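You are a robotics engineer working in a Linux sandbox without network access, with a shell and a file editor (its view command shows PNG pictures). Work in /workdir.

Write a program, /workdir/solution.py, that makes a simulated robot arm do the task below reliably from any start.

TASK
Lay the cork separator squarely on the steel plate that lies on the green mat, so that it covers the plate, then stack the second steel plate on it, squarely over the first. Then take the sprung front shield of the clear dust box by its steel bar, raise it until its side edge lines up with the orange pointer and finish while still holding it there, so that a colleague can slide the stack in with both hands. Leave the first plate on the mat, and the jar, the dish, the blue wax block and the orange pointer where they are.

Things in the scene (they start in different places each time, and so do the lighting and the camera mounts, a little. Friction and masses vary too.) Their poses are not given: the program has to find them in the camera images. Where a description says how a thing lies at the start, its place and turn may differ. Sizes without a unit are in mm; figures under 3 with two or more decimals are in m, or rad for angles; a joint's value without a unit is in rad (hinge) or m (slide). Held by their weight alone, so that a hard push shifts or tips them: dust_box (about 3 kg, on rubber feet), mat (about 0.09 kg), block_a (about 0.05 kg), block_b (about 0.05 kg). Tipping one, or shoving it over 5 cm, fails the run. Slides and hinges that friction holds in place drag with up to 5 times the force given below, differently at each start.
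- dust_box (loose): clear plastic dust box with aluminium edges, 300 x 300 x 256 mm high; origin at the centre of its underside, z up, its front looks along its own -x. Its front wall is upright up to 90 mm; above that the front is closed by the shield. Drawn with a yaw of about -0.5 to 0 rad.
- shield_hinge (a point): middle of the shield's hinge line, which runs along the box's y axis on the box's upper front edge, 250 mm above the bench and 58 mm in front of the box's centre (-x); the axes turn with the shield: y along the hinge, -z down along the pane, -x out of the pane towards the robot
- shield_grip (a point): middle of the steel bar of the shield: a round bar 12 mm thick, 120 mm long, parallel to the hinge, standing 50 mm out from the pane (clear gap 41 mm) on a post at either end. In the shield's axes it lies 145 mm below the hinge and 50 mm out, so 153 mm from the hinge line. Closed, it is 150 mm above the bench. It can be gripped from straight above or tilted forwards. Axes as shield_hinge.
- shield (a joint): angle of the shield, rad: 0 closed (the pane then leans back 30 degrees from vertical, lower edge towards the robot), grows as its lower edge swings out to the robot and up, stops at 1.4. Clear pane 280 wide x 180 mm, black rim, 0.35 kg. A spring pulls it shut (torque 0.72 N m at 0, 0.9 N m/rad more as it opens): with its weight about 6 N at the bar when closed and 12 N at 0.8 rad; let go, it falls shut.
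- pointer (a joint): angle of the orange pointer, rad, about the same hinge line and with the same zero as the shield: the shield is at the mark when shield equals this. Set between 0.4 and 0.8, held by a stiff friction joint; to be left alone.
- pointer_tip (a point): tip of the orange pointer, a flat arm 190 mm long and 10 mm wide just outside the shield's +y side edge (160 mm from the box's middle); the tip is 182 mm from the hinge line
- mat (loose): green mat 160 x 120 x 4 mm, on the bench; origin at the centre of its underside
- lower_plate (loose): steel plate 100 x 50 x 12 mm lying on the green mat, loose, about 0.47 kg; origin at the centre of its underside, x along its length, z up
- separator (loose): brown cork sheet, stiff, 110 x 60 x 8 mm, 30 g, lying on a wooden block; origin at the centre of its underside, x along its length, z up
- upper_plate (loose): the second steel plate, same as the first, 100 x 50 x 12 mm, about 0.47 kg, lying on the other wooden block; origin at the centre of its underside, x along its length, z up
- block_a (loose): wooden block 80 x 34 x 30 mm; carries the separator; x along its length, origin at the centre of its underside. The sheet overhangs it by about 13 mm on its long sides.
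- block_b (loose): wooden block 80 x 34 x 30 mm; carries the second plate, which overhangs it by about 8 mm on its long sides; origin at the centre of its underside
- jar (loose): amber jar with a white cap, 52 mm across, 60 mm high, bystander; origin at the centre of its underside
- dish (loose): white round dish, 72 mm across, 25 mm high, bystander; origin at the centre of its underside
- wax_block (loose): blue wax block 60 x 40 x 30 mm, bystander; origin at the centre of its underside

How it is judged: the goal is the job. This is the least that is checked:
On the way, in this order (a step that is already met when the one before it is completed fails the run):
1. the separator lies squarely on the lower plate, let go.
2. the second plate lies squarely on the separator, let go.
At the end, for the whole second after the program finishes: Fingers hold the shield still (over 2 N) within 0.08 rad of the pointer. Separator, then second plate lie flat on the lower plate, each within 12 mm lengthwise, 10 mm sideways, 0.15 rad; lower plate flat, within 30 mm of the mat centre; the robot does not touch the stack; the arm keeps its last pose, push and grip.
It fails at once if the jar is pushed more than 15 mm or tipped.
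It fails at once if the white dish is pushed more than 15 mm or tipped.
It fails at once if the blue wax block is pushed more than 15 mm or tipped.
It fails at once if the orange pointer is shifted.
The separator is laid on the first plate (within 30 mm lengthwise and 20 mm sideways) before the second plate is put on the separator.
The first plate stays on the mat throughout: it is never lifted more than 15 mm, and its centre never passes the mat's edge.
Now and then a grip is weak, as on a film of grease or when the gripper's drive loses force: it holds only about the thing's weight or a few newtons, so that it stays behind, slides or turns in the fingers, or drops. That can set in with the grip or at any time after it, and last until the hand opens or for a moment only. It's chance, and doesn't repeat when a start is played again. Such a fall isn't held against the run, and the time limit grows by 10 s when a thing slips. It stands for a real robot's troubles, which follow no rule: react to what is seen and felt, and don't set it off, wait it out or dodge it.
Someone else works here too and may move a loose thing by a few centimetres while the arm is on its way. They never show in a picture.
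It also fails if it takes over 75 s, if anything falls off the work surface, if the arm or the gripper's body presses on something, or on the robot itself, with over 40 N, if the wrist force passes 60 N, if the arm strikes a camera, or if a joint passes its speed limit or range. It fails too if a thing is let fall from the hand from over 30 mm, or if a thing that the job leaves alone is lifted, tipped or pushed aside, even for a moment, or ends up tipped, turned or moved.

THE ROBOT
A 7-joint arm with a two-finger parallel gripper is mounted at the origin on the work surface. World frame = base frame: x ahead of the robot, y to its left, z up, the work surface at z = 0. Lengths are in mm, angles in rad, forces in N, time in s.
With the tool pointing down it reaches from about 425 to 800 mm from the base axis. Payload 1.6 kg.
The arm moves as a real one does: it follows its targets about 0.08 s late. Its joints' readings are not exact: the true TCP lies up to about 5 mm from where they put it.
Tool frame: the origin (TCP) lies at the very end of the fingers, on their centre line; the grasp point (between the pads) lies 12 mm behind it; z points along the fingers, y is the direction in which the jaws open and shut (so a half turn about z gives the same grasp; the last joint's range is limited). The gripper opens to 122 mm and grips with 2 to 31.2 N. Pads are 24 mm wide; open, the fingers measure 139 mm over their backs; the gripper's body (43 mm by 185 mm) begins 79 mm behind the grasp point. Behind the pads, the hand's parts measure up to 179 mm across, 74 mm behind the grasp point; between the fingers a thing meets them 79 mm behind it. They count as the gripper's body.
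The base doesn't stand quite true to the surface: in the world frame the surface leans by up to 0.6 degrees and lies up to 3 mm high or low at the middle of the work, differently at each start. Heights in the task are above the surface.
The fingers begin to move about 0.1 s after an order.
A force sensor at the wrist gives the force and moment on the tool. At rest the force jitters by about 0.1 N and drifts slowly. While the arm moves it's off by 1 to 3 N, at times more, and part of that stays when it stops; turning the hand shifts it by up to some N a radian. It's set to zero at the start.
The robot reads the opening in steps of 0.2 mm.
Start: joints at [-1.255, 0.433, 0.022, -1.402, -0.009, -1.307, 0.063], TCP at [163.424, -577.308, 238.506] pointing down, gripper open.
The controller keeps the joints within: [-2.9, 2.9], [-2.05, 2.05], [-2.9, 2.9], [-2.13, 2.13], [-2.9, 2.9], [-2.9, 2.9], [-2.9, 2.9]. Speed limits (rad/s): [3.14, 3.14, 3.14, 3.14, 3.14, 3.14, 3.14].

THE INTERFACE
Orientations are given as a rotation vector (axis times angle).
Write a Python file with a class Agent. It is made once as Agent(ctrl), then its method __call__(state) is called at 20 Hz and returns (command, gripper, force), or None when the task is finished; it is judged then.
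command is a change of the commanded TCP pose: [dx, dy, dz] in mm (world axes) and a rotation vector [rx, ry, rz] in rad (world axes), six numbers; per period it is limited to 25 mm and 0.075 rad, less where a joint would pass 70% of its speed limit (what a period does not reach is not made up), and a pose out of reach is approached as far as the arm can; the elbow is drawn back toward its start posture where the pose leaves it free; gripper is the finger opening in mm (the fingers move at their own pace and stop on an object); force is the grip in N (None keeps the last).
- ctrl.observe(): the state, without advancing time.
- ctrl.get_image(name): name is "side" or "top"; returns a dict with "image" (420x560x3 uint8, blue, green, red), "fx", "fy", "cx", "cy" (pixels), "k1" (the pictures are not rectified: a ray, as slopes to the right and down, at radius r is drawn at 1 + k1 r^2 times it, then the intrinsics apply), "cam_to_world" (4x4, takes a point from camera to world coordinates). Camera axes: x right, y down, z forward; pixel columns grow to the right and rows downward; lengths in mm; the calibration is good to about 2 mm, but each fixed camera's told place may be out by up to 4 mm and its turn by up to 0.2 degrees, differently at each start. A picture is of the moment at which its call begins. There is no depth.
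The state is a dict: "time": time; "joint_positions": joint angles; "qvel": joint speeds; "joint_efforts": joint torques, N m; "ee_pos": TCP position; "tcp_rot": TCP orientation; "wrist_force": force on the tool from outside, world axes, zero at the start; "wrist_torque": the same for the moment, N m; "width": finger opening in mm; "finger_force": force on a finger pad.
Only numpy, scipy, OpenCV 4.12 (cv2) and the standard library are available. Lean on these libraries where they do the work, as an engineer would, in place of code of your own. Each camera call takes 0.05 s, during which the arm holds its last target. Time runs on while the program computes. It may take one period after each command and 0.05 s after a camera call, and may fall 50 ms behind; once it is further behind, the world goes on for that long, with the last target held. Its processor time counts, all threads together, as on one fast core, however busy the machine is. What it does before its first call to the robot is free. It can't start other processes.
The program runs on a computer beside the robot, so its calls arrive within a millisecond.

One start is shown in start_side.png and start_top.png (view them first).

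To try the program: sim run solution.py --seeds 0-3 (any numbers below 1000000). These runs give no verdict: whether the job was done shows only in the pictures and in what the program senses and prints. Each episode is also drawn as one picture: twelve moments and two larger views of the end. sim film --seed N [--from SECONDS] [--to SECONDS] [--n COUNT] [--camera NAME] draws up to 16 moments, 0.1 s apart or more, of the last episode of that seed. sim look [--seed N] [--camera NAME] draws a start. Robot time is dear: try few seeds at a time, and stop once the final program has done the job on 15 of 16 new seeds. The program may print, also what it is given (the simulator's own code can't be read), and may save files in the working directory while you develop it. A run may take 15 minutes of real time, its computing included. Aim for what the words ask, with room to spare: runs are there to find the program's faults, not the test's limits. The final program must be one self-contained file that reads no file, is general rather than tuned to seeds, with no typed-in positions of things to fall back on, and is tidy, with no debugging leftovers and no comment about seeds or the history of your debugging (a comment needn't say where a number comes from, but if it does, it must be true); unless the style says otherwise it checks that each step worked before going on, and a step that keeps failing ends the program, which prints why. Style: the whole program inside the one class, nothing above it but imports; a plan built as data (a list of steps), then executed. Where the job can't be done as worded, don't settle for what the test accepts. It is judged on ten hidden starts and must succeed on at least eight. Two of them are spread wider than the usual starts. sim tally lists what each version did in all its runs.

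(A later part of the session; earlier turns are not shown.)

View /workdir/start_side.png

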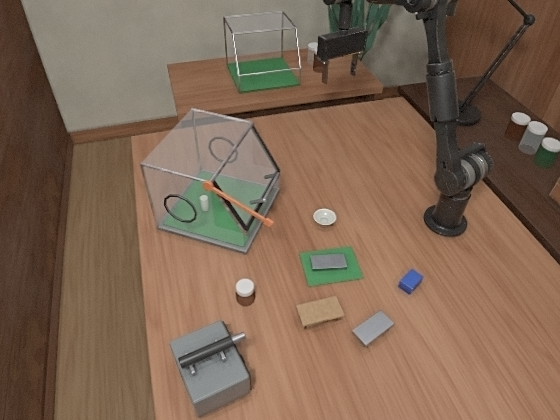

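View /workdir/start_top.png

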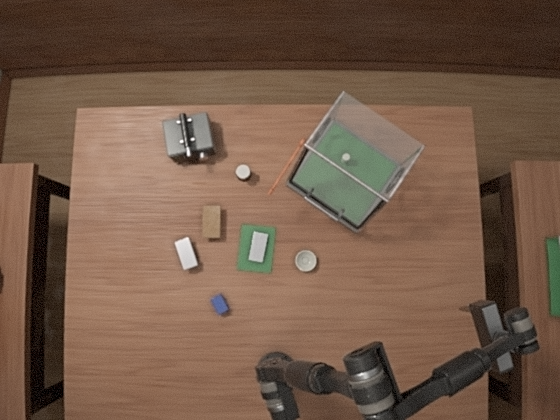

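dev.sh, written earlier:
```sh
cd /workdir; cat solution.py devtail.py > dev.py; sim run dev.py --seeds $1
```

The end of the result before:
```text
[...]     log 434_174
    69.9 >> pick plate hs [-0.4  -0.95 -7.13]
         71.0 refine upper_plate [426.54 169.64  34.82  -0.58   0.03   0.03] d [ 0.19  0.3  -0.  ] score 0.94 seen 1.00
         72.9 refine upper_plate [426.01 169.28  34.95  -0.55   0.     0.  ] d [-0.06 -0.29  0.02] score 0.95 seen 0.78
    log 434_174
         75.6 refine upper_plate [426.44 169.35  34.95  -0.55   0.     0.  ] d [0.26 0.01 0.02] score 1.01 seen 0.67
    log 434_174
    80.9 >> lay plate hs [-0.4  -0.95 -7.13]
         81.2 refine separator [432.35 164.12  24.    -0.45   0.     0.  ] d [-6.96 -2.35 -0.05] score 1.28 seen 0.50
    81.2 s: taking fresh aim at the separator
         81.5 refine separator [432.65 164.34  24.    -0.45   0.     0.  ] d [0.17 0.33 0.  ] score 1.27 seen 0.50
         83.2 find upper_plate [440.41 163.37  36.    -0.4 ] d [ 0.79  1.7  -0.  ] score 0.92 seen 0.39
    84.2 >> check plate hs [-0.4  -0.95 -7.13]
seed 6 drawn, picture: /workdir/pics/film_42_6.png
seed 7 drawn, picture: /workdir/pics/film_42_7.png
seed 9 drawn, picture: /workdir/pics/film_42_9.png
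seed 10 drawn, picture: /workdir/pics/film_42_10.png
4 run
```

```bash
cd /workdir; python3 tr.py 434_174 10.9 12.6 2; echo; python3 tr.py 434_174 19.4 23.8 2; echo;  python3 tr.py 665_70 40.9 46.6 3; sim film --seed 10 --from 20 --to 24 --n 4
```

```text
10.93 [646.5 160.7  36.4] [-0.6 -0.4 -1.1] F [ 0.1 -2.   1.8] M 0.03 0.02 0.05 w 87.9/88 ff 0.0
11.03 [646.4 160.9  36.4] [-0.7 -0.2 -1.1] F [-0.2 -2.   1.7] M 0.04 0.02 0.04 w 87.9/88 ff 0.0
11.13 [646.3 160.9  36.4] [-0.8 -0.2 -1. ] F [ 0.  -1.9  1.8] M 0.02 0.02 0.06 w 87.9/88 ff 0.0
11.23 [646.2 160.9  36.4] [-0.9 -0.2 -1. ] F [ 0.1 -2.1  1.7] M 0.02 0.02 0.06 w 87.9/88 ff 0.0
11.33 [646.5 161.   36.7] [-0.6 -0.1 -0.8] F [-0.  -2.   1.6] M 0.01 0.02 0.06 w 87.9/88 ff 0.0
11.43 [647.5 161.3  37.5] [0.4 0.1 0. ] F [ 0.1 -1.9  1.7] M 0.02 0.01 0.07 w 87.9/88 ff 0.0
11.53 [647.8 161.4  37.7] [0.7 0.2 0.2] F [ 0.3 -1.8  1.5] M 0.03 0.02 0.06 w 87.9/0 ff 0.0
11.63 [648.  161.4  37.9] [0.9 0.3 0.5] F [ 0.2 -1.9  1.8] M 0.01 0.01 0.04 w 87.9/0 ff 0.0
11.73 [648.1 161.5  38. ] [1.  0.3 0.6] F [ 0.2 -2.1  1.6] M 0.01 0.00 0.06 w 75.8/0 ff 0.0
11.83 [648.1 161.4  38.1] [1.  0.3 0.7] F [ 0.1 -1.8  1.4] M 0.03 0.01 0.05 w 59.0/0 ff 31.1
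11.93 [648.  161.4  38.1] [0.9 0.3 0.5] F [-0.  -1.9  1.5] M 0.03 0.00 0.07 w 58.7/0 ff 31.0
12.03 [648.  161.5  38.2] [ 0.9  0.3 -3.2] F [ 0.2 -1.8  1.1] M 0.03 0.03 0.06 w 58.8/0 ff 13.1
12.13 [647.8 161.5  39.2] [  0.7   0.3 -12.1] F [ 0.2 -1.6  1.2] M 0.04 0.00 0.07 w 59.9/0 ff 0.8
12.23 [647.7 161.6  44.1] [  0.6   0.5 -13.7] F [ 0.4 -2.5  0.5] M 0.04 -0.00 0.05 w 53.1/53 ff 0.0
12.33 [648.9 161.4  55.9] [ 1.7  0.3 -1.9] F [ 0.2 -2.1  2.8] M 0.02 0.00 0.04 w 14.5/53 ff 0.0
12.43 [649.8 161.4  57.3] [ 2.7  0.3 -0.5] F [ 0.  -2.1  2. ] M 0.03 0.01 0.06 w 26.6/53 ff 0.0
12.53 [648.5 161.5  57.8] [ 1.3  0.3 -0. ] F [-0.  -1.9  1.3] M 0.02 0.01 0.07 w 45.2/53 ff 0.0

19.48 [648.9 160.2  93.1] [1.1 0.3 0.8] F [ 0.1 -2.1  1.6] M 0.01 0.02 0.05 w 87.3/88 ff 0.0
19.58 [648.9 160.2  93.3] [1.1 0.4 1.4] F [ 0.2 -2.1  1.4] M 0.03 0.02 0.08 w 87.9/88 ff 0.0
19.78 [649.  160.2  93.4] [1.2 0.4 4.9] F [-0.  -2.   1.4] M 0.03 -0.01 0.06 w 87.9/88 ff 0.0
19.88 [649.7 160.4  93.4] [1.9 0.5 5.3] F [ 0.2 -2.3  1.3] M 0.03 0.01 0.05 w 87.9/88 ff 0.0
19.98 [650.7 160.7  93.4] [2.9 0.8 5.3] F [-0.  -2.3  1.4] M 0.03 0.00 0.07 w 87.9/88 ff 0.0
20.08 [651.  160.8  93.4] [3.2 0.9 5.3] F [-0.  -2.1  1.3] M 0.02 -0.00 0.06 w 87.9/88 ff 0.0
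20.18 [650.9 160.7  93. ] [3.1 0.9 4.9] F [ 0.2 -1.9  1.6] M 0.01 0.02 0.06 w 87.9/88 ff 0.0
20.28 [648.8 160.2  91. ] [1.  0.3 2.9] F [ 0.5 -1.6  1.5] M -0.00 0.02 0.08 w 87.9/88 ff 0.0
20.38 [646.8 159.6  88.6] [-1.  -0.2  0.4] F [ 0.3 -2.   0.9] M 0.03 0.01 0.06 w 87.9/88 ff 0.0
20.48 [646.5 159.5  87.5] [-1.2 -0.4 -0.6] F [ 0.2 -2.   1.6] M 0.01 0.02 0.06 w 87.9/88 ff 0.0
20.58 [646.5 159.4  86.4] [-1.3 -0.4 -1.7] F [-0.  -2.   1.7] M 0.02 0.02 0.04 w 87.9/88 ff 0.0
20.68 [646.4 159.5  85.7] [-1.4 -0.4 -2.4] F [-0.2 -1.9  1.5] M 0.03 0.00 0.07 w 87.9/88 ff 0.0
20.78 [646.4 159.5  85.3] [-1.4 -0.4 -1.2] F [ 0.1 -1.9  1.2] M 0.02 -0.00 0.06 w 87.9/88 ff 0.0
20.88 [646.7 159.5  84.4] [-1.  -0.3  1. ] F [ 0.1 -2.2  1.8] M 0.04 0.01 0.08 w 87.9/88 ff 0.0
20.98 [646.8 159.6  80.7] [-1.  -0.2  0.6] F [ 0.2 -2.2  1.7] M 0.03 0.01 0.07 w 87.9/88 ff 0.0
21.08 [646.6 159.5  77.4] [-1.1 -0.3  0.5] F [ 0.1 -1.9  1.9] M 0.03 -0.01 0.06 w 87.9/88 ff 0.0
21.18 [646.5 159.6  74.2] [-1.3 -0.3  0.5] F [ 0.2 -2.1  1.6] M 0.04 0.02 0.08 w 87.9/88 ff 0.0
21.28 [646.5 159.5  71. ] [-1.3 -0.3  0.5] F [ 0.  -2.1  1.5] M 0.04 0.00 0.05 w 87.9/88 ff 0.0
21.38 [646.5 159.6  67.9] [-1.3 -0.3  0.6] F [-0.1 -2.1  1.6] M 0.01 0.01 0.06 w 87.9/88 ff 0.0
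21.48 [646.5 159.6  64.7] [-1.3 -0.3  0.6] F [ 0.3 -2.   1.3] M 0.02 0.00 0.05 w 87.9/88 ff 0.0
21.58 [646.5 159.6  61.5] [-1.3 -0.2  0.6] F [ 0.4 -1.7  1.8] M 0.02 0.02 0.06 w 87.9/88 ff 0.0
21.68 [646.5 159.6  58.3] [-1.3 -0.2  0.6] F [-0.1 -1.5  1.5] M 0.01 0.01 0.07 w 87.9/88 ff 0.0
21.78 [646.4 159.7  55.1] [-1.3 -0.2  0.6] F [ 0.  -2.3  1.1] M 0.02 -0.01 0.06 w 87.9/88 ff 0.0
21.88 [646.4 159.7  51.9] [-1.3 -0.2  0.6] F [-0.  -2.3  1.6] M 0.03 0.01 0.06 w 87.9/88 ff 0.0
21.98 [646.4 159.7  48.7] [-1.3 -0.2  0.6] F [-0.2 -2.2  1.5] M -0.00 -0.01 0.07 w 87.9/88 ff 0.0
22.08 [646.4 159.7  45.5] [-1.3 -0.2  0.6] F [-0.1 -2.1  1.5] M 0.03 0.01 0.06 w 87.9/88 ff 0.0
22.18 [646.4 159.7  42.3] [-1.4 -0.1  0.6] F [ 0.4 -2.1  1.3] M 0.03 0.01 0.05 w 87.9/88 ff 0.0
22.28 [646.4 159.7  39.1] [-1.3 -0.1  0.6] F [ 0.4 -1.9  1.6] M 0.02 0.00 0.06 w 87.9/88 ff 0.0
22.38 [646.4 159.8  35.9] [-1.4 -0.1 -1.4] F [ 0.1 -1.8  1.8] M 0.01 0.01 0.06 w 87.9/88 ff 0.0
22.48 [646.1 159.7  33.8] [-1.7 -0.1 -3.5] F [ 0.2 -2.   1.2] M -0.01 0.02 0.06 w 87.9/88 ff 0.0
22.58 [646.6 159.8  34.1] [-1.2 -0.1 -3.3] F [ 0.3 -2.1  1.4] M 0.01 -0.01 0.07 w 87.9/88 ff 0.0
22.68 [646.7 159.9  33.9] [-1.1  0.  -3.4] F [ 0.  -2.1  1.5] M 0.03 0.02 0.05 w 87.9/88 ff 0.0
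22.78 [646.8 159.9  33.9] [-1.   0.1 -3.4] F [-0.  -2.1  1.4] M 0.01 0.01 0.07 w 87.9/88 ff 0.0
22.88 [646.4 159.7  34. ] [-1.4 -0.1 -3.3] F [-0.1 -1.9  1.5] M 0.03 -0.01 0.05 w 87.9/88 ff 0.0
22.98 [646.1 159.5  34. ] [-1.7 -0.3 -3.3] F [ 0.1 -1.8  1.6] M 0.03 0.00 0.06 w 87.9/88 ff 0.0
23.08 [646.1 159.6  33.9] [-1.7 -0.3 -3.4] F [-0.1 -2.   1.6] M 0.04 0.01 0.06 w 87.9/88 ff 0.0
23.18 [646.1 159.4  34. ] [-1.7 -0.4 -3.3] F [-0.  -1.8  1.7] M 0.02 0.02 0.05 w 87.9/88 ff 0.0
23.28 [646.1 159.   34. ] [-1.7 -0.9 -3.3] F [-0.1 -2.2  1.5] M 0.03 -0.00 0.05 w 87.9/88 ff 0.0
23.38 [646.2 158.9  34.8] [-1.6 -0.9 -2.5] F [-0.2 -1.8  1.6] M 0.01 -0.02 0.06 w 87.9/88 ff 0.0
23.48 [647.1 159.2  36.5] [-0.7 -0.7 -0.8] F [ 0.2 -2.1  1.3] M 0.03 0.00 0.06 w 87.9/88 ff 0.0
23.58 [648.6 159.6  39.2] [ 0.8 -0.3  1.9] F [ 0.2 -1.8  1.6] M 0.03 0.01 0.05 w 87.9/88 ff 0.0
23.68 [649.6 159.8  41.1] [ 1.9 -0.   3.8] F [ 0.4 -1.6  1.6] M 0.02 0.00 0.06 w 87.9/88 ff 0.0
23.78 [649.7 159.9  41.3] [1.9 0.  4. ] F [ 0.2 -1.8  1.1] M 0.03 -0.00 0.06 w 87.9/87 ff 0.0

40.90 [676.9  64.5  93. ] [  0.1 -11.1   8. ] F [-3.9 -0.8 -5.5] M -0.14 0.08 0.06 w 49.8/0 ff 31.0
41.05 [676.4  74.8  88.6] [-0.4 -0.8  3.6] F [-4.1  0.7 -5.6] M 0.16 0.15 0.06 w 49.8/0 ff 31.0
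41.30 [677.   81.7  85.8] [0.2 6.1 5.1] F [-4.7  0.6 -4.6] M 0.06 0.12 0.06 w 49.8/0 ff 31.0
41.45 [677.8  73.8  80.6] [ 1.  -1.7 16.4] F [-5.2 -0.3 -4.9] M -0.04 0.25 0.07 w 49.8/0 ff 31.0
41.60 [681.5  71.2  62.8] [ 4.7 -4.4 15. ] F [-3.1  0.1 -5.8] M 0.03 -0.06 0.04 w 49.8/0 ff 31.0
41.75 [675.   72.7  45.7] [-1.8 -2.9  2.2] F [-5.3  0.1 -6.7] M -0.01 0.21 0.05 w 49.8/0 ff 31.0
41.90 [678.2  77.5  44.1] [1.3 2.  0.6] F [-3.3  0.  -6. ] M 0.02 -0.01 0.05 w 49.8/0 ff 31.0
42.05 [674.8  82.1  43.7] [-2.   6.5  0.2] F [-4.7  1.6 -5.8] M 0.20 0.17 0.05 w 49.8/0 ff 31.0
42.20 [676.4  76.3  43.9] [-0.5  0.8  0.4] F [-4.1 -0.3 -5.5] M -0.03 0.11 0.06 w 49.8/0 ff 31.0
42.35 [676.3  71.4  43.4] [-0.6 -4.2 -0.1] F [-4.7 -0.3 -5.5] M -0.01 0.13 0.05 w 49.8/0 ff 31.0
42.50 [676.1  69.8  42.9] [-0.8 -5.8 -0.6] F [-4.4 -0.1 -5.6] M -0.03 0.11 0.07 w 49.8/0 ff 31.0
42.65 [676.8  71.5  43.1] [-0.  -4.1 -0.4] F [-4.1  0.  -5.9] M -0.01 0.10 0.04 w 49.8/0 ff 31.0
42.80 [677.4  74.2  43.7] [ 0.6 -1.4  0.2] F [-4.3  0.2 -5.4] M -0.01 0.09 0.06 w 49.8/0 ff 31.0
42.95 [677.   77.7  43.9] [0.2 2.2 0.4] F [-4.5 -0.1 -5.6] M -0.03 0.11 0.07 w 49.8/0 ff 31.0
43.10 [676.9  81.   44. ] [0.  5.4 0.5] F [-4.2  0.5 -5.4] M 0.06 0.09 0.07 w 49.8/0 ff 31.0
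43.25 [677.1  77.5  44.1] [0.3 1.9 2.8] F [-3.8 -0.1 -5.5] M -0.03 0.11 0.06 w 49.8/0 ff 31.0
43.40 [677.6  76.8  41.6] [0.7 1.2 3.6] F [-4.4 -0.  -6.1] M -0.02 0.11 0.05 w 49.8/0 ff 31.0
43.55 [678.7  77.7  38.9] [1.8 2.2 4.2] F [-4.   0.3 -5.6] M 0.00 0.11 0.05 w 49.8/0 ff 31.0
43.70 [679.7  77.7  36.2] [2.9 2.1 4.8] F [-3.9  0.3 -5.6] M -0.01 0.09 0.07 w 49.8/0 ff 31.0
43.85 [678.8  77.4  32.9] [2.  1.8 4.8] F [-4.4 -0.2 -3.3] M 0.01 0.12 0.05 w 49.8/0 ff 31.0
44.10 [678.9  77.4  32.8] [ 2.   1.8 -1.2] F [-4.8  0.3  0.3] M -0.02 0.05 0.04 w 49.8/0 ff 31.0
44.25 [677.8  77.2  32.8] [ 1.   1.6 -9.6] F [-1.8  0.2 -1.3] M 0.03 -0.45 0.08 w 49.8/0 ff 31.0
44.40 [670.7  76.6  34.5] [-6.1  1.  -9.8] F [-4.6 -0.  -5.6] M 0.00 0.11 0.06 w 49.8/0 ff 31.0
44.55 [671.2  76.4  38. ] [-5.5  1.1 -6.2] F [-4.  -0.  -5.4] M -0.01 0.08 0.06 w 49.8/0 ff 31.0
44.70 [676.3  77.   42.2] [ 2.3  6.  -2. ] F [-3.3  0.2 -5.9] M 0.01 -0.04 0.06 w 49.8/0 ff 31.0
44.85 [675.6  74.8  46.6] [1.8 4.1 2.4] F [-4.3  0.2 -5.1] M -0.03 0.10 0.06 w 49.8/0 ff 31.0
45.00 [676.8  75.   46.1] [3.  4.2 1.9] F [-4.1  0.  -5.7] M 0.01 0.06 0.07 w 49.8/0 ff 31.0
45.15 [674.6  73.5  45. ] [0.8 2.8 0.8] F [-4.1  0.4 -5.6] M 0.04 0.10 0.07 w 49.8/0 ff 31.0
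45.30 [671.8  68.   44. ] [-2.1 -2.7 -0.2] F [-4.2  0.1 -5.7] M -0.03 0.10 0.05 w 49.8/0 ff 31.0
45.45 [671.8  65.9  44.1] [-2.  -4.8 -0.2] F [-4.4 -0.2 -5.3] M -0.02 0.10 0.06 w 49.8/0 ff 31.0
45.60 [673.8  67.4  44. ] [-0.  -3.3 -0.2] F [-4.1 -0.8 -5.6] M -0.03 0.10 0.05 w 49.8/0 ff 31.0
45.75 [673.3  70.6  44. ] [-0.5 -0.1 -0.2] F [-4.5  0.  -6. ] M -0.01 0.12 0.05 w 49.8/0 ff 31.0
45.90 [673.3  74.5  44. ] [-0.6  3.8  2. ] F [-4.4  0.9 -5.2] M 0.12 0.11 0.06 w 49.8/0 ff 31.0
46.05 [673.7  73.   44.2] [-0.1  2.3  5.4] F [-4.2  0.  -5.5] M -0.02 0.10 0.05 w 49.8/0 ff 31.0
46.20 [675.6  72.6  42.2] [1.8 1.9 6.8] F [-4.3  0.4 -5.6] M -0.00 0.09 0.05 w 49.8/0 ff 31.0
46.35 [676.3  72.8  37.2] [2.5 2.1 5.1] F [-4.2  0.1 -5.7] M 0.00 0.08 0.06 w 49.8/0 ff 31.0
46.50 [674.9  71.9  32.9] [1.1 1.2 4.1] F [-4.2  0.3 -3.3] M 0.03 0.14 0.05 w 49.8/0 ff 31.0
picture: /workdir/pics/part_0_10.png
```

```bash
cd /workdir; python3 - <<'E'
from ed import *
block("    def settle","    def lift_off",'''    def rest(self, seconds):
        """Waits, at most this long, for the springy arm to stop swaying."""
        track = []
        for _ in range(round(seconds / self.PERIOD)):
            yield from self.wait(self.PERIOD)
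            track.append(self.state["ee_pos"])
            if len(track) >= 5 and np.linalg.norm(np.ptp(track[-5:], axis=0)) < 1:
                break
        return np.mean(track[-max(5, len(track) - 4):], axis=0)

    def settle(self, tolerance=2.5):
        """Lets the arm come to rest and trims away what it stays short of its target."""
        for _ in range(3):
            error = self.pos - (yield from self.rest(1.1))
            twist = (self.rot * Rotation.from_rotvec(self.state["tcp_rot"]).inv()).as_rotvec()
            if np.linalg.norm(error) < tolerance and np.linalg.norm(twist) < 0.025:
                return
            for share in np.diff(self.ease(0.4), prepend=0):
                yield from self.send(self.pos, self.rot, 0.7 * share * np.r_[np.clip(error, -30, 30), twist])

    def touch(self, direction, end, force=3.0):
        """Creeps on until the wrist feels `force` (True) or the TCP has come level with `end` (False)."""
        before = yield from self.mean_force()
        start, lag = self.pos, self.pos - self.state["ee_pos"]
        while (self.pos - lag - end) @ direction < 12:
            left = (end - self.state["ee_pos"]) @ direction
            if left < 2.6:
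                break
            speed = min(np.interp(left, [14, 34], [20, 50]), 20 + 4 * np.linalg.norm(self.pos - start))
            yield from self.send(self.pos + speed * self.PERIOD * direction, self.rot)
            if (before - self.state["wrist_force"]) @ direction > force:
                overshoot = (self.pos - lag - self.state["ee_pos"]) @ direction
                yield from self.send(self.pos - overshoot * direction, self.rot)
                return True
        yield from self.wait(0.15)
        return False

''')
rep("np.sqrt(distance / (130 if self.held else 220))","np.sqrt(distance / (95 if self.held else 200))")
rep("self.touch(self.DOWN, self.pos[2] + 10, 3, 40)","self.touch(self.DOWN, self.pos * [1, 1, 0] + 12 * self.DOWN)")
rep("self.touch(self.DOWN, 25, 6, 30)","self.touch(self.DOWN, self.pos + 14 * self.DOWN, 6)")
rep('''        yield from self.settle(2.5)
        self.require((yield from self.touch(down, 26)), f"felt no {name}")''','''        yield from self.settle()
        self.require((yield from self.touch(down, self.pos + 26 * down)), f"felt no {name}")''')
block("        if not on_block:\n            yield from self.move(top - 45","        depth = (self.state",'''        yield from self.move(top - (10 if on_block else 45) * down, rot, limit=8)
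        yield from self.rest(0.5)
        yield from self.touch(down, top + (thickness - 2) * down)
''')
rep("12 if on_block else 50","12 if on_block else 48")
rep('''            yield from self.settle(1.5)
            self.require((yield from self.touch(self.DOWN, 22)), f"the {name} found nothing to rest on")
            seen, score, _ = self.find(self.look(), name, goal, goal[2], 24, yaw=goal[3])
            along, across, _ = self.offset(seen, goal)
            if score < self.GOOD_FIT or np.hypot(along, across) < 3.2 or not corrections_left:''','''            yield from self.settle()
            self.require((yield from self.touch(self.DOWN, pos + 10 * self.DOWN)), f"the {name} found nothing to rest on")
            pose, score, seen = self.find(self.look(), name, goal, goal[2], 20, yaw=goal[3])
            along, across, _ = self.offset(pose, goal)
            if score < self.GOOD_FIT or seen < 0.33 or np.hypot(along / 4.5, across / 3.3) < 1 or not corrections_left:''')
rep('''        yield from self.settle(2)
        blocked = yield from self.touch(self.rot.apply([0, 0, 1.0]), 30, 4, 40)
        self.require(not blocked, "the fingers do not get round the bar")
        yield from self.settle(2)
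''','''        yield from self.settle()
        blocked = yield from self.touch(self.rot.apply([0, 0, 1.0]), self.bar_pose(0)[0], 4)
        self.require(not blocked, "the fingers do not get round the bar")
''')
rep("self.swing_shield(0.0) if","self.swing_shield(self.shut_at) if")
rep('''self.held, self.shield = ("bar", 12), 0.0''','''self.held, self.shield, self.shut_at = ("bar", 12), 0.0, 0.0''')
rep('''            self.require(self.state["finger_force"] > self.FULL''','''            self.shut_at = max(self.shield - angle, 0)
            self.require(self.state["finger_force"] > self.FULL''')
rep("self.require(self.shield - angle < 0.1,","self.require(self.shut_at < 0.1,")
rep("        self.pointer = self.shield = self.rest_force = None\n","""        self.pointer = self.rest_force = None
        self.shield = self.shut_at = 0.0  # the hand's angle about the hinge: now, and with the shield shut
""")
block("        rise = self.rot.apply([0, 0, -50])","    # ---------------------------------------------------------------- stacking",'''        if self.pos[2] < self.HOVER:
            yield from self.move(np.r_[self.pos[:2], self.HOVER], limit=np.inf)

''')
rep('''("separator", "lower_plate"), "pick separator")''','''("separator", "lower_plate"), "check separator")''')
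rep('''("upper_plate", "separator"), "pick plate")''','''("upper_plate", "separator"), "check plate")''')
save()
E
sh dev.sh 6,8,10,12 "(474,71):('drop','upper_plate',75),(480,44):('weak','upper_plate',230),(434,174):('drop','upper_plate',60),(493,156):('drop','separator',75)" | grep -v "0.1 find"
```

```text
seed 6: ran (33.62 s, 3.48 s of it while the program computed)
  peaks (forces smoothed over 0.04 s; joint_speed as a share of its limit): {'wrist_N': 6.77, 'joint_speed': 0.27}
  printed:
    0.0 >> survey hs [0. 0. 0.]
    0.1 >> pick separator hs [0. 0. 0.]
         grasp (-8, -0.08, np.float64(0.0))
    FAULT ('drop', 'upper_plate', 75)
         6.2 refine separator [584.89 172.49  38.    -0.27   0.     0.  ] d [-0.3  -0.33 -0.01] score 1.20 seen 0.85
         grasp (-8, -0.08, np.float64(0.0))
         8.6 refine separator [584.91 173.37  38.    -0.27   0.     0.  ] d [-0.5   0.53 -0.  ] score 1.07 seen 0.50
    11.3 >> lay separator hs [ 0.   0.  -5.6]
         12.7 refine lower_plate [465.95  62.34  16.    -0.12   0.     0.  ] d [-0.85 -0.23 -0.01] score 1.30 seen 0.50
         14.5 find separator [467.05  62.09  24.    -0.11] d [ 0.26 -0.36  0.  ] score 0.99 seen 0.50
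    15.6 >> check separator hs [ 0.   0.  -5.6]
         16.6 find separator [467.98  61.7   24.    -0.11] d [ 1.23 -0.64  0.01] score 1.08 seen 1.00
         16.6 find lower_plate [478.83  38.48  16.    -0.1 ] d [ 14.6  -22.51   0.01] score 0.00 seen 0.00
    16.6 >> pick plate hs [ 0.   0.  -5.6]
         18.1 refine upper_plate [466.41 378.71  42.     0.3    0.     0.  ] d [-0.38  0.04  0.01] score 1.34 seen 0.89
         20.7 refine upper_plate [466.43 379.21  42.     0.28   0.     0.  ] d [-0.21  0.51 -0.  ] score 1.45 seen 0.78
    23.4 >> lay plate hs [ 0.    0.   -7.24]
    24.8 INJECT
    25.2 s, lay plate: the upper_plate slipped out of the fingers
    25.6 >> check plate hs [ 0.    0.   -7.24]
         26.6 find upper_plate [472.69  76.67  36.    -0.13] d [ 4.25 14.76 -0.02] score 0.15 seen 1.00
    26.6 s, check plate: cannot see the upper_plate on the stack
    26.9 >> pick plate hs [ 0.    0.   -7.24]
         28.1 refine upper_plate [484.32 141.91  21.48  -0.36   0.09  -0.  ] d [-0.56 -1.49 -0.06] score 0.64 seen 1.00
    28.1 s, pick plate: cannot find the upper_plate
    29.0 >> pick plate hs [ 0.    0.   -7.24]
         29.2 refine upper_plate [484.26 141.63  21.18  -0.35   0.09  -0.01] d [-0.68 -1.7  -0.05] score 0.64 seen 1.00
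    29.2 s, pick plate: cannot find the upper_plate
    30.1 >> pick plate hs [ 0.    0.   -7.24]
         30.3 refine upper_plate [484.35 141.44  21.07  -0.36   0.1   -0.  ] d [-0.54 -2.06 -0.06] score 0.63 seen 1.00
    30.3 s, pick plate: cannot find the upper_plate
    31.2 >> pick plate hs [ 0.    0.   -7.24]
         31.4 refine upper_plate [484.4  141.37  20.98  -0.36   0.11  -0.  ] d [-0.5  -2.   -0.07] score 0.63 seen 1.00
    31.4 s, pick plate: cannot find the upper_plate
    Giving up: 'pick plate' failed 4 times.
    log 474_71
seed 8: stopped at 75.00 s: out of time (75.0 s, 2.41 s of it while the program computed)
  peaks (forces smoothed over 0.04 s; joint_speed as a share of its limit): {'wrist_N': 19.41, 'joint_speed': 0.54}
  printed:
    0.0 >> survey hs [0. 0. 0.]
    0.1 >> pick separator hs [0. 0. 0.]
    FAULT ('weak', 'upper_plate', 230)
         7.6 refine separator [602.82 274.9   38.    -0.1    0.     0.  ] d [ 0.05 -0.31  0.02] score 1.19 seen 0.75
         11.6 refine separator [598.3  273.25  38.    -0.09   0.     0.  ] d [-4.26 -2.45  0.03] score 0.99 seen 0.65
    14.4 >> lay separator hs [ 0.    0.   -2.83]
         16.1 refine lower_plate [467.71  65.88  16.    -0.18   0.     0.  ] d [-0.29 -0.38 -0.  ] score 1.59 seen 0.56
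         18.1 find separator [468.74  63.31  24.    -0.18] d [ 1.18 -2.72 -0.  ] score 0.87 seen 0.50
    19.2 >> check separator hs [ 0.    0.   -2.83]
    20.1 >> pick plate hs [ 0.    0.   -2.83]
         21.5 refine upper_plate [335.93 311.88  42.     0.37   0.     0.  ] d [-0.32  0.21 -0.  ] score 1.48 seen 0.78
         24.0 refine upper_plate [335.39 311.4   42.     0.38   0.     0.  ] d [-1.   -0.05  0.  ] score 1.41 seen 0.89
    26.8 >> lay plate hs [ 0.    0.   -2.84]
    27.5 INJECT
    27.7 s, lay plate: the upper_plate slipped out of the fingers
    28.2 >> check plate hs [ 0.    0.   -2.84]
         29.1 find upper_plate [429.08  90.72  36.    -0.59] d [-42.73  17.2   -0.41] score 0.36 seen 1.00
    29.1 s, check plate: cannot see the upper_plate on the stack
    29.5 >> pick plate hs [ 0.    0.   -2.84]
         31.0 refine upper_plate [378.5  125.09  12.07   1.53   0.    -0.07] d [-0.4   0.12  0.01] score 1.38 seen 1.00
         34.1 refine upper_plate [378.48 126.02  12.65   1.52   0.     0.  ] d [ 0.52  0.19 -0.01] score 1.46 seen 1.00
         37.0 refine upper_plate [378.9  125.81  12.65   1.54   0.     0.  ] d [ 0.33 -0.25  0.01] score 1.35 seen 0.94
    38.5 s, pick plate: the fingers do not get down beside the upper_plate
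    39.4 >> pick plate hs [ 0.    0.   -2.84]
         42.0 refine upper_plate [378.47 124.96  11.66  -1.61  -0.     0.06] d [ 0.36 -0.01  0.  ] score 1.35 seen 1.00
         grasp (0, 0, np.float64(1.5707963267948966))
         43.9 refine upper_plate [378.15 125.51  12.46  -1.63   0.     0.  ] d [-0.18 -0.36 -0.01] score 1.64 seen 0.83
         grasp (0, 0, np.float64(1.5707963267948966))
         46.9 refine upper_plate [377.69 125.79  12.46  -1.62   0.     0.  ] d [-0.44 -0.82 -0.01] score 1.68 seen 0.56
    50.8 >> lay plate hs [ 0.    0.   -2.84]
         52.9 refine separator [475.14  65.42  24.    -0.18   0.     0.  ] d [ 4.55  3.78 -0.  ] score 0.03 seen 0.55
         52.9 find separator [522.78  35.41  24.    -0.  ] d [ 56.65 -17.58   0.17] score 0.77 seen 0.85
    52.9 s: taking fresh aim at the separator
         53.1 refine separator [521.22  34.85  24.     0.02   0.     0.  ] d [-1.56 -0.56  0.03] score 0.64 seen 0.90
         53.1 find separator [521.74  35.92  24.    -0.07] d [-1.05  0.51 -0.06] score 0.71 seen 0.80
    57.0 s, lay plate: the separator no longer lies squarely
    59.3 >> pick separator hs [ 0.    0.   -2.84]
         62.0 refine separator [520.61  31.29  15.71  -0.05   0.13   0.07] d [ 0.12  0.29 -0.03] score 0.84 seen 1.00
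         64.6 refine separator [520.93  31.09  15.71  -0.05   0.13   0.07] d [ 0.33 -0.18 -0.  ] score 0.80 seen 0.90
         67.8 refine separator [517.96  29.65  15.71  -0.05   0.13   0.07] d [-2.54 -1.79 -0.  ] score 0.78 seen 0.75
    log 480_44
    71.8 >> lay separator hs [ 0.    0.   -2.84]
         72.6 refine lower_plate [467.83  65.93  16.    -0.18   0.     0.  ] d [-0.18 -0.31  0.  ] score 1.59 seen 0.56
         74.4 find separator [467.25  62.69  24.    -0.18] d [-0.17 -3.6  -0.  ] score 0.82 seen 0.55
    log 480_44
seed 10: ran (66.91 s, 2.01 s of it while the program computed)
  peaks (forces smoothed over 0.04 s; joint_speed as a share of its limit): {'wrist_N': 11.21, 'joint_speed': 0.5}
  printed:
    0.0 >> survey hs [0. 0. 0.]
    0.1 >> pick separator hs [0. 0. 0.]
    FAULT ('drop', 'upper_plate', 60)
         6.5 refine separator [651.54 161.65  38.    -0.58   0.     0.  ] d [-0.7   0.72  0.01] score 1.15 seen 0.65
         10.4 refine separator [647.33 160.53  38.    -0.55   0.     0.  ] d [-3.57 -2.55  0.04] score 1.08 seen 0.40
    13.3 >> lay separator hs [ 0.    0.   -5.09]
         14.8 refine lower_plate [439.05 162.32  16.    -0.4    0.     0.  ] d [-0.06  0.2  -0.  ] score 1.08 seen 0.56
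         16.9 find separator [440.81 162.33  24.    -0.4 ] d [ 1.56  0.9  -0.  ] score 0.99 seen 0.60
    18.0 >> check separator hs [ 0.    0.   -5.09]
         18.9 find separator [440.99 161.95  24.    -0.4 ] d [1.88 0.61 0.  ] score 1.19 seen 1.00
         18.9 find lower_plate [461.1  146.04  16.    -0.27] d [26.6  -6.18  0.13] score 0.09 seen 0.22
    18.9 >> pick plate hs [ 0.    0.   -5.09]
         20.3 refine upper_plate [516.17 409.6   42.     0.22   0.     0.  ] d [-0.39  0.13  0.02] score 1.21 seen 0.83
         22.9 refine upper_plate [515.5  409.26  42.     0.25   0.     0.  ] d [-1.12 -0.07  0.05] score 1.14 seen 0.83
    25.4 s, pick plate: the upper_plate slipped out of the fingers
    26.2 >> pick plate hs [ 0.    0.   -7.14]
         28.5 refine upper_plate [511.85 402.71  39.21   0.23  -0.04   0.04] d [-0.12 -0.04  0.01] score 1.24 seen 1.00
         31.4 refine upper_plate [511.33 402.89  39.73   0.22   0.     0.  ] d [-0.59  0.26 -0.  ] score 1.20 seen 0.89
         34.1 refine upper_plate [511.37 402.36  39.73   0.22   0.     0.  ] d [-0.67 -0.27  0.01] score 1.19 seen 0.94
    37.8 >> lay plate hs [ 0.    0.   -7.14]
    39.0 INJECT
    39.5 s, lay plate: the upper_plate slipped out of the fingers
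    39.9 >> check plate hs [ 0.    0.   -7.14]
         40.8 find upper_plate [445.86 169.6   36.    -0.23] d [3.37 9.56 0.17] score 0.99 seen 1.00
    40.8 s, check plate: the upper_plate does not lie squarely
    41.3 >> pick plate hs [ 0.    0.   -7.14]
         42.4 refine upper_plate [445.34 169.05  33.69  -0.21  -0.     0.05] d [-0.16  0.44  0.  ] score 0.98 seen 1.00
         44.0 refine upper_plate [445.4  168.91  33.8   -0.21   0.     0.  ] d [-0.08  0.31  0.01] score 1.07 seen 0.83
         46.6 refine upper_plate [445.79 170.04  33.8   -0.23   0.     0.  ] d [ 0.06  1.5  -0.01] score 1.02 seen 0.72
    50.4 >> lay plate hs [ 0.    0.   -7.14]
         50.7 refine separator [441.51 161.92  24.    -0.35   0.     0.  ] d [0.48 0.17 0.05] score 1.23 seen 0.50
         52.6 find upper_plate [438.82 161.53  36.    -0.4 ] d [ 0.04 -0.62 -0.  ] score 0.96 seen 0.33
    53.7 >> check plate hs [ 0.    0.   -7.14]
         54.6 find upper_plate [439.5  162.18  36.    -0.42] d [ 0.41  0.25 -0.02] score 1.01 seen 1.00
    54.6 >> grip bar hs [ 0.    0.   -7.14]
         box [ 746.52 -325.17    0.     -0.68] 1.76 [ 747.37 -324.44    0.     -0.68]
    61.1 >> raise shield hs [-1.23  0.99 -7.63]
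         shield 0.560 c 0.38 ptr 0.613 cmd 0.613 F [ 5.22 -1.22 -8.66] [-2.52  2.02 -8.06]
         shield 0.590 c 0.35 ptr 0.613 cmd 0.639 F [ 4.53 -1.09 -8.84] [-2.63  2.11 -8.07]
         shield 0.590 c 0.35 ptr 0.613 cmd 0.639 F [ 4.55 -0.95 -8.63] [-2.63  2.11 -8.07]
    The stack is built and the shield is held at the pointer.
    log 434_174
seed 12: ran (40.38 s, 1.32 s of it while the program computed)
  peaks (forces smoothed over 0.04 s; joint_speed as a share of its limit): {'wrist_N': 10.79, 'joint_speed': 0.38}
  printed:
    0.0 >> survey hs [0. 0. 0.]
    0.1 >> pick separator hs [0. 0. 0.]
    FAULT ('drop', 'separator', 75)
         8.1 refine separator [568.49 366.22  38.     0.59   0.     0.  ] d [-0.11  0.17  0.01] score 1.58 seen 0.95
         11.6 refine separator [564.06 363.7   38.     0.56   0.     0.  ] d [-5.2   0.47 -0.02] score 1.37 seen 0.85
    14.4 >> lay separator hs [ 0.    0.   -3.07]
    15.4 INJECT
    15.9 s, lay separator: the separator slipped out of the fingers
    16.4 >> check separator hs [ 0.    0.   -3.07]
         17.3 find separator [503.81 185.59  24.     0.8 ] d [29.34 10.52 -0.04] score 1.14 seen 1.00
         17.3 find lower_plate [492.72 157.71  16.     0.82] d [ 1.2   0.09 -0.02] score 1.14 seen 0.28
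    17.3 >> pick plate hs [ 0.    0.   -3.07]
         18.7 refine upper_plate [419.64 331.56  42.     0.52   0.     0.  ] d [ 0.   -0.03  0.01] score 1.45 seen 0.89
         21.2 refine upper_plate [419.52 331.4   42.     0.5    0.     0.  ] d [-0.18 -0.11  0.  ] score 1.40 seen 0.94
    24.1 >> lay plate hs [ 0.    0.   -1.54]
         25.4 refine separator [503.85 184.95  24.     0.79   0.     0.  ] d [-0.43 -0.47 -0.01] score 1.50 seen 0.50
         27.2 find upper_plate [503.37 187.96  36.     0.8 ] d [1.39 1.98 0.  ] score 1.10 seen 0.56
    28.3 >> check plate hs [ 0.    0.   -1.54]
         29.2 find upper_plate [503.28 188.38  36.     0.78] d [ 1.63  2.33 -0.01] score 1.27 seen 1.00
    29.2 >> grip bar hs [ 0.    0.   -1.54]
         box [ 638.1  -375.58    0.     -0.66] 2.79 [ 638.1  -375.58    0.     -0.66]
    35.8 >> raise shield hs [-0.78  0.61 -1.84]
         shield 0.540 c 1.19 ptr 0.542 cmd 0.542 F [ -1.63  -0.21 -10.66] [-0.86  0.67 -1.92]
         shield 0.530 c 1.06 ptr 0.542 cmd 0.542 F [ -3.57   0.4  -10.32] [-0.86  0.67 -1.92]
    The stack is built and the shield is held at the pointer.
    log 493_156
seed 6 drawn, picture: /workdir/pics/film_46_6.png
seed 8 drawn, picture: /workdir/pics/film_46_8.png
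seed 10 drawn, picture: /workdir/pics/film_46_10.png
seed 12 drawn, picture: /workdir/pics/film_46_12.png
4 run
```

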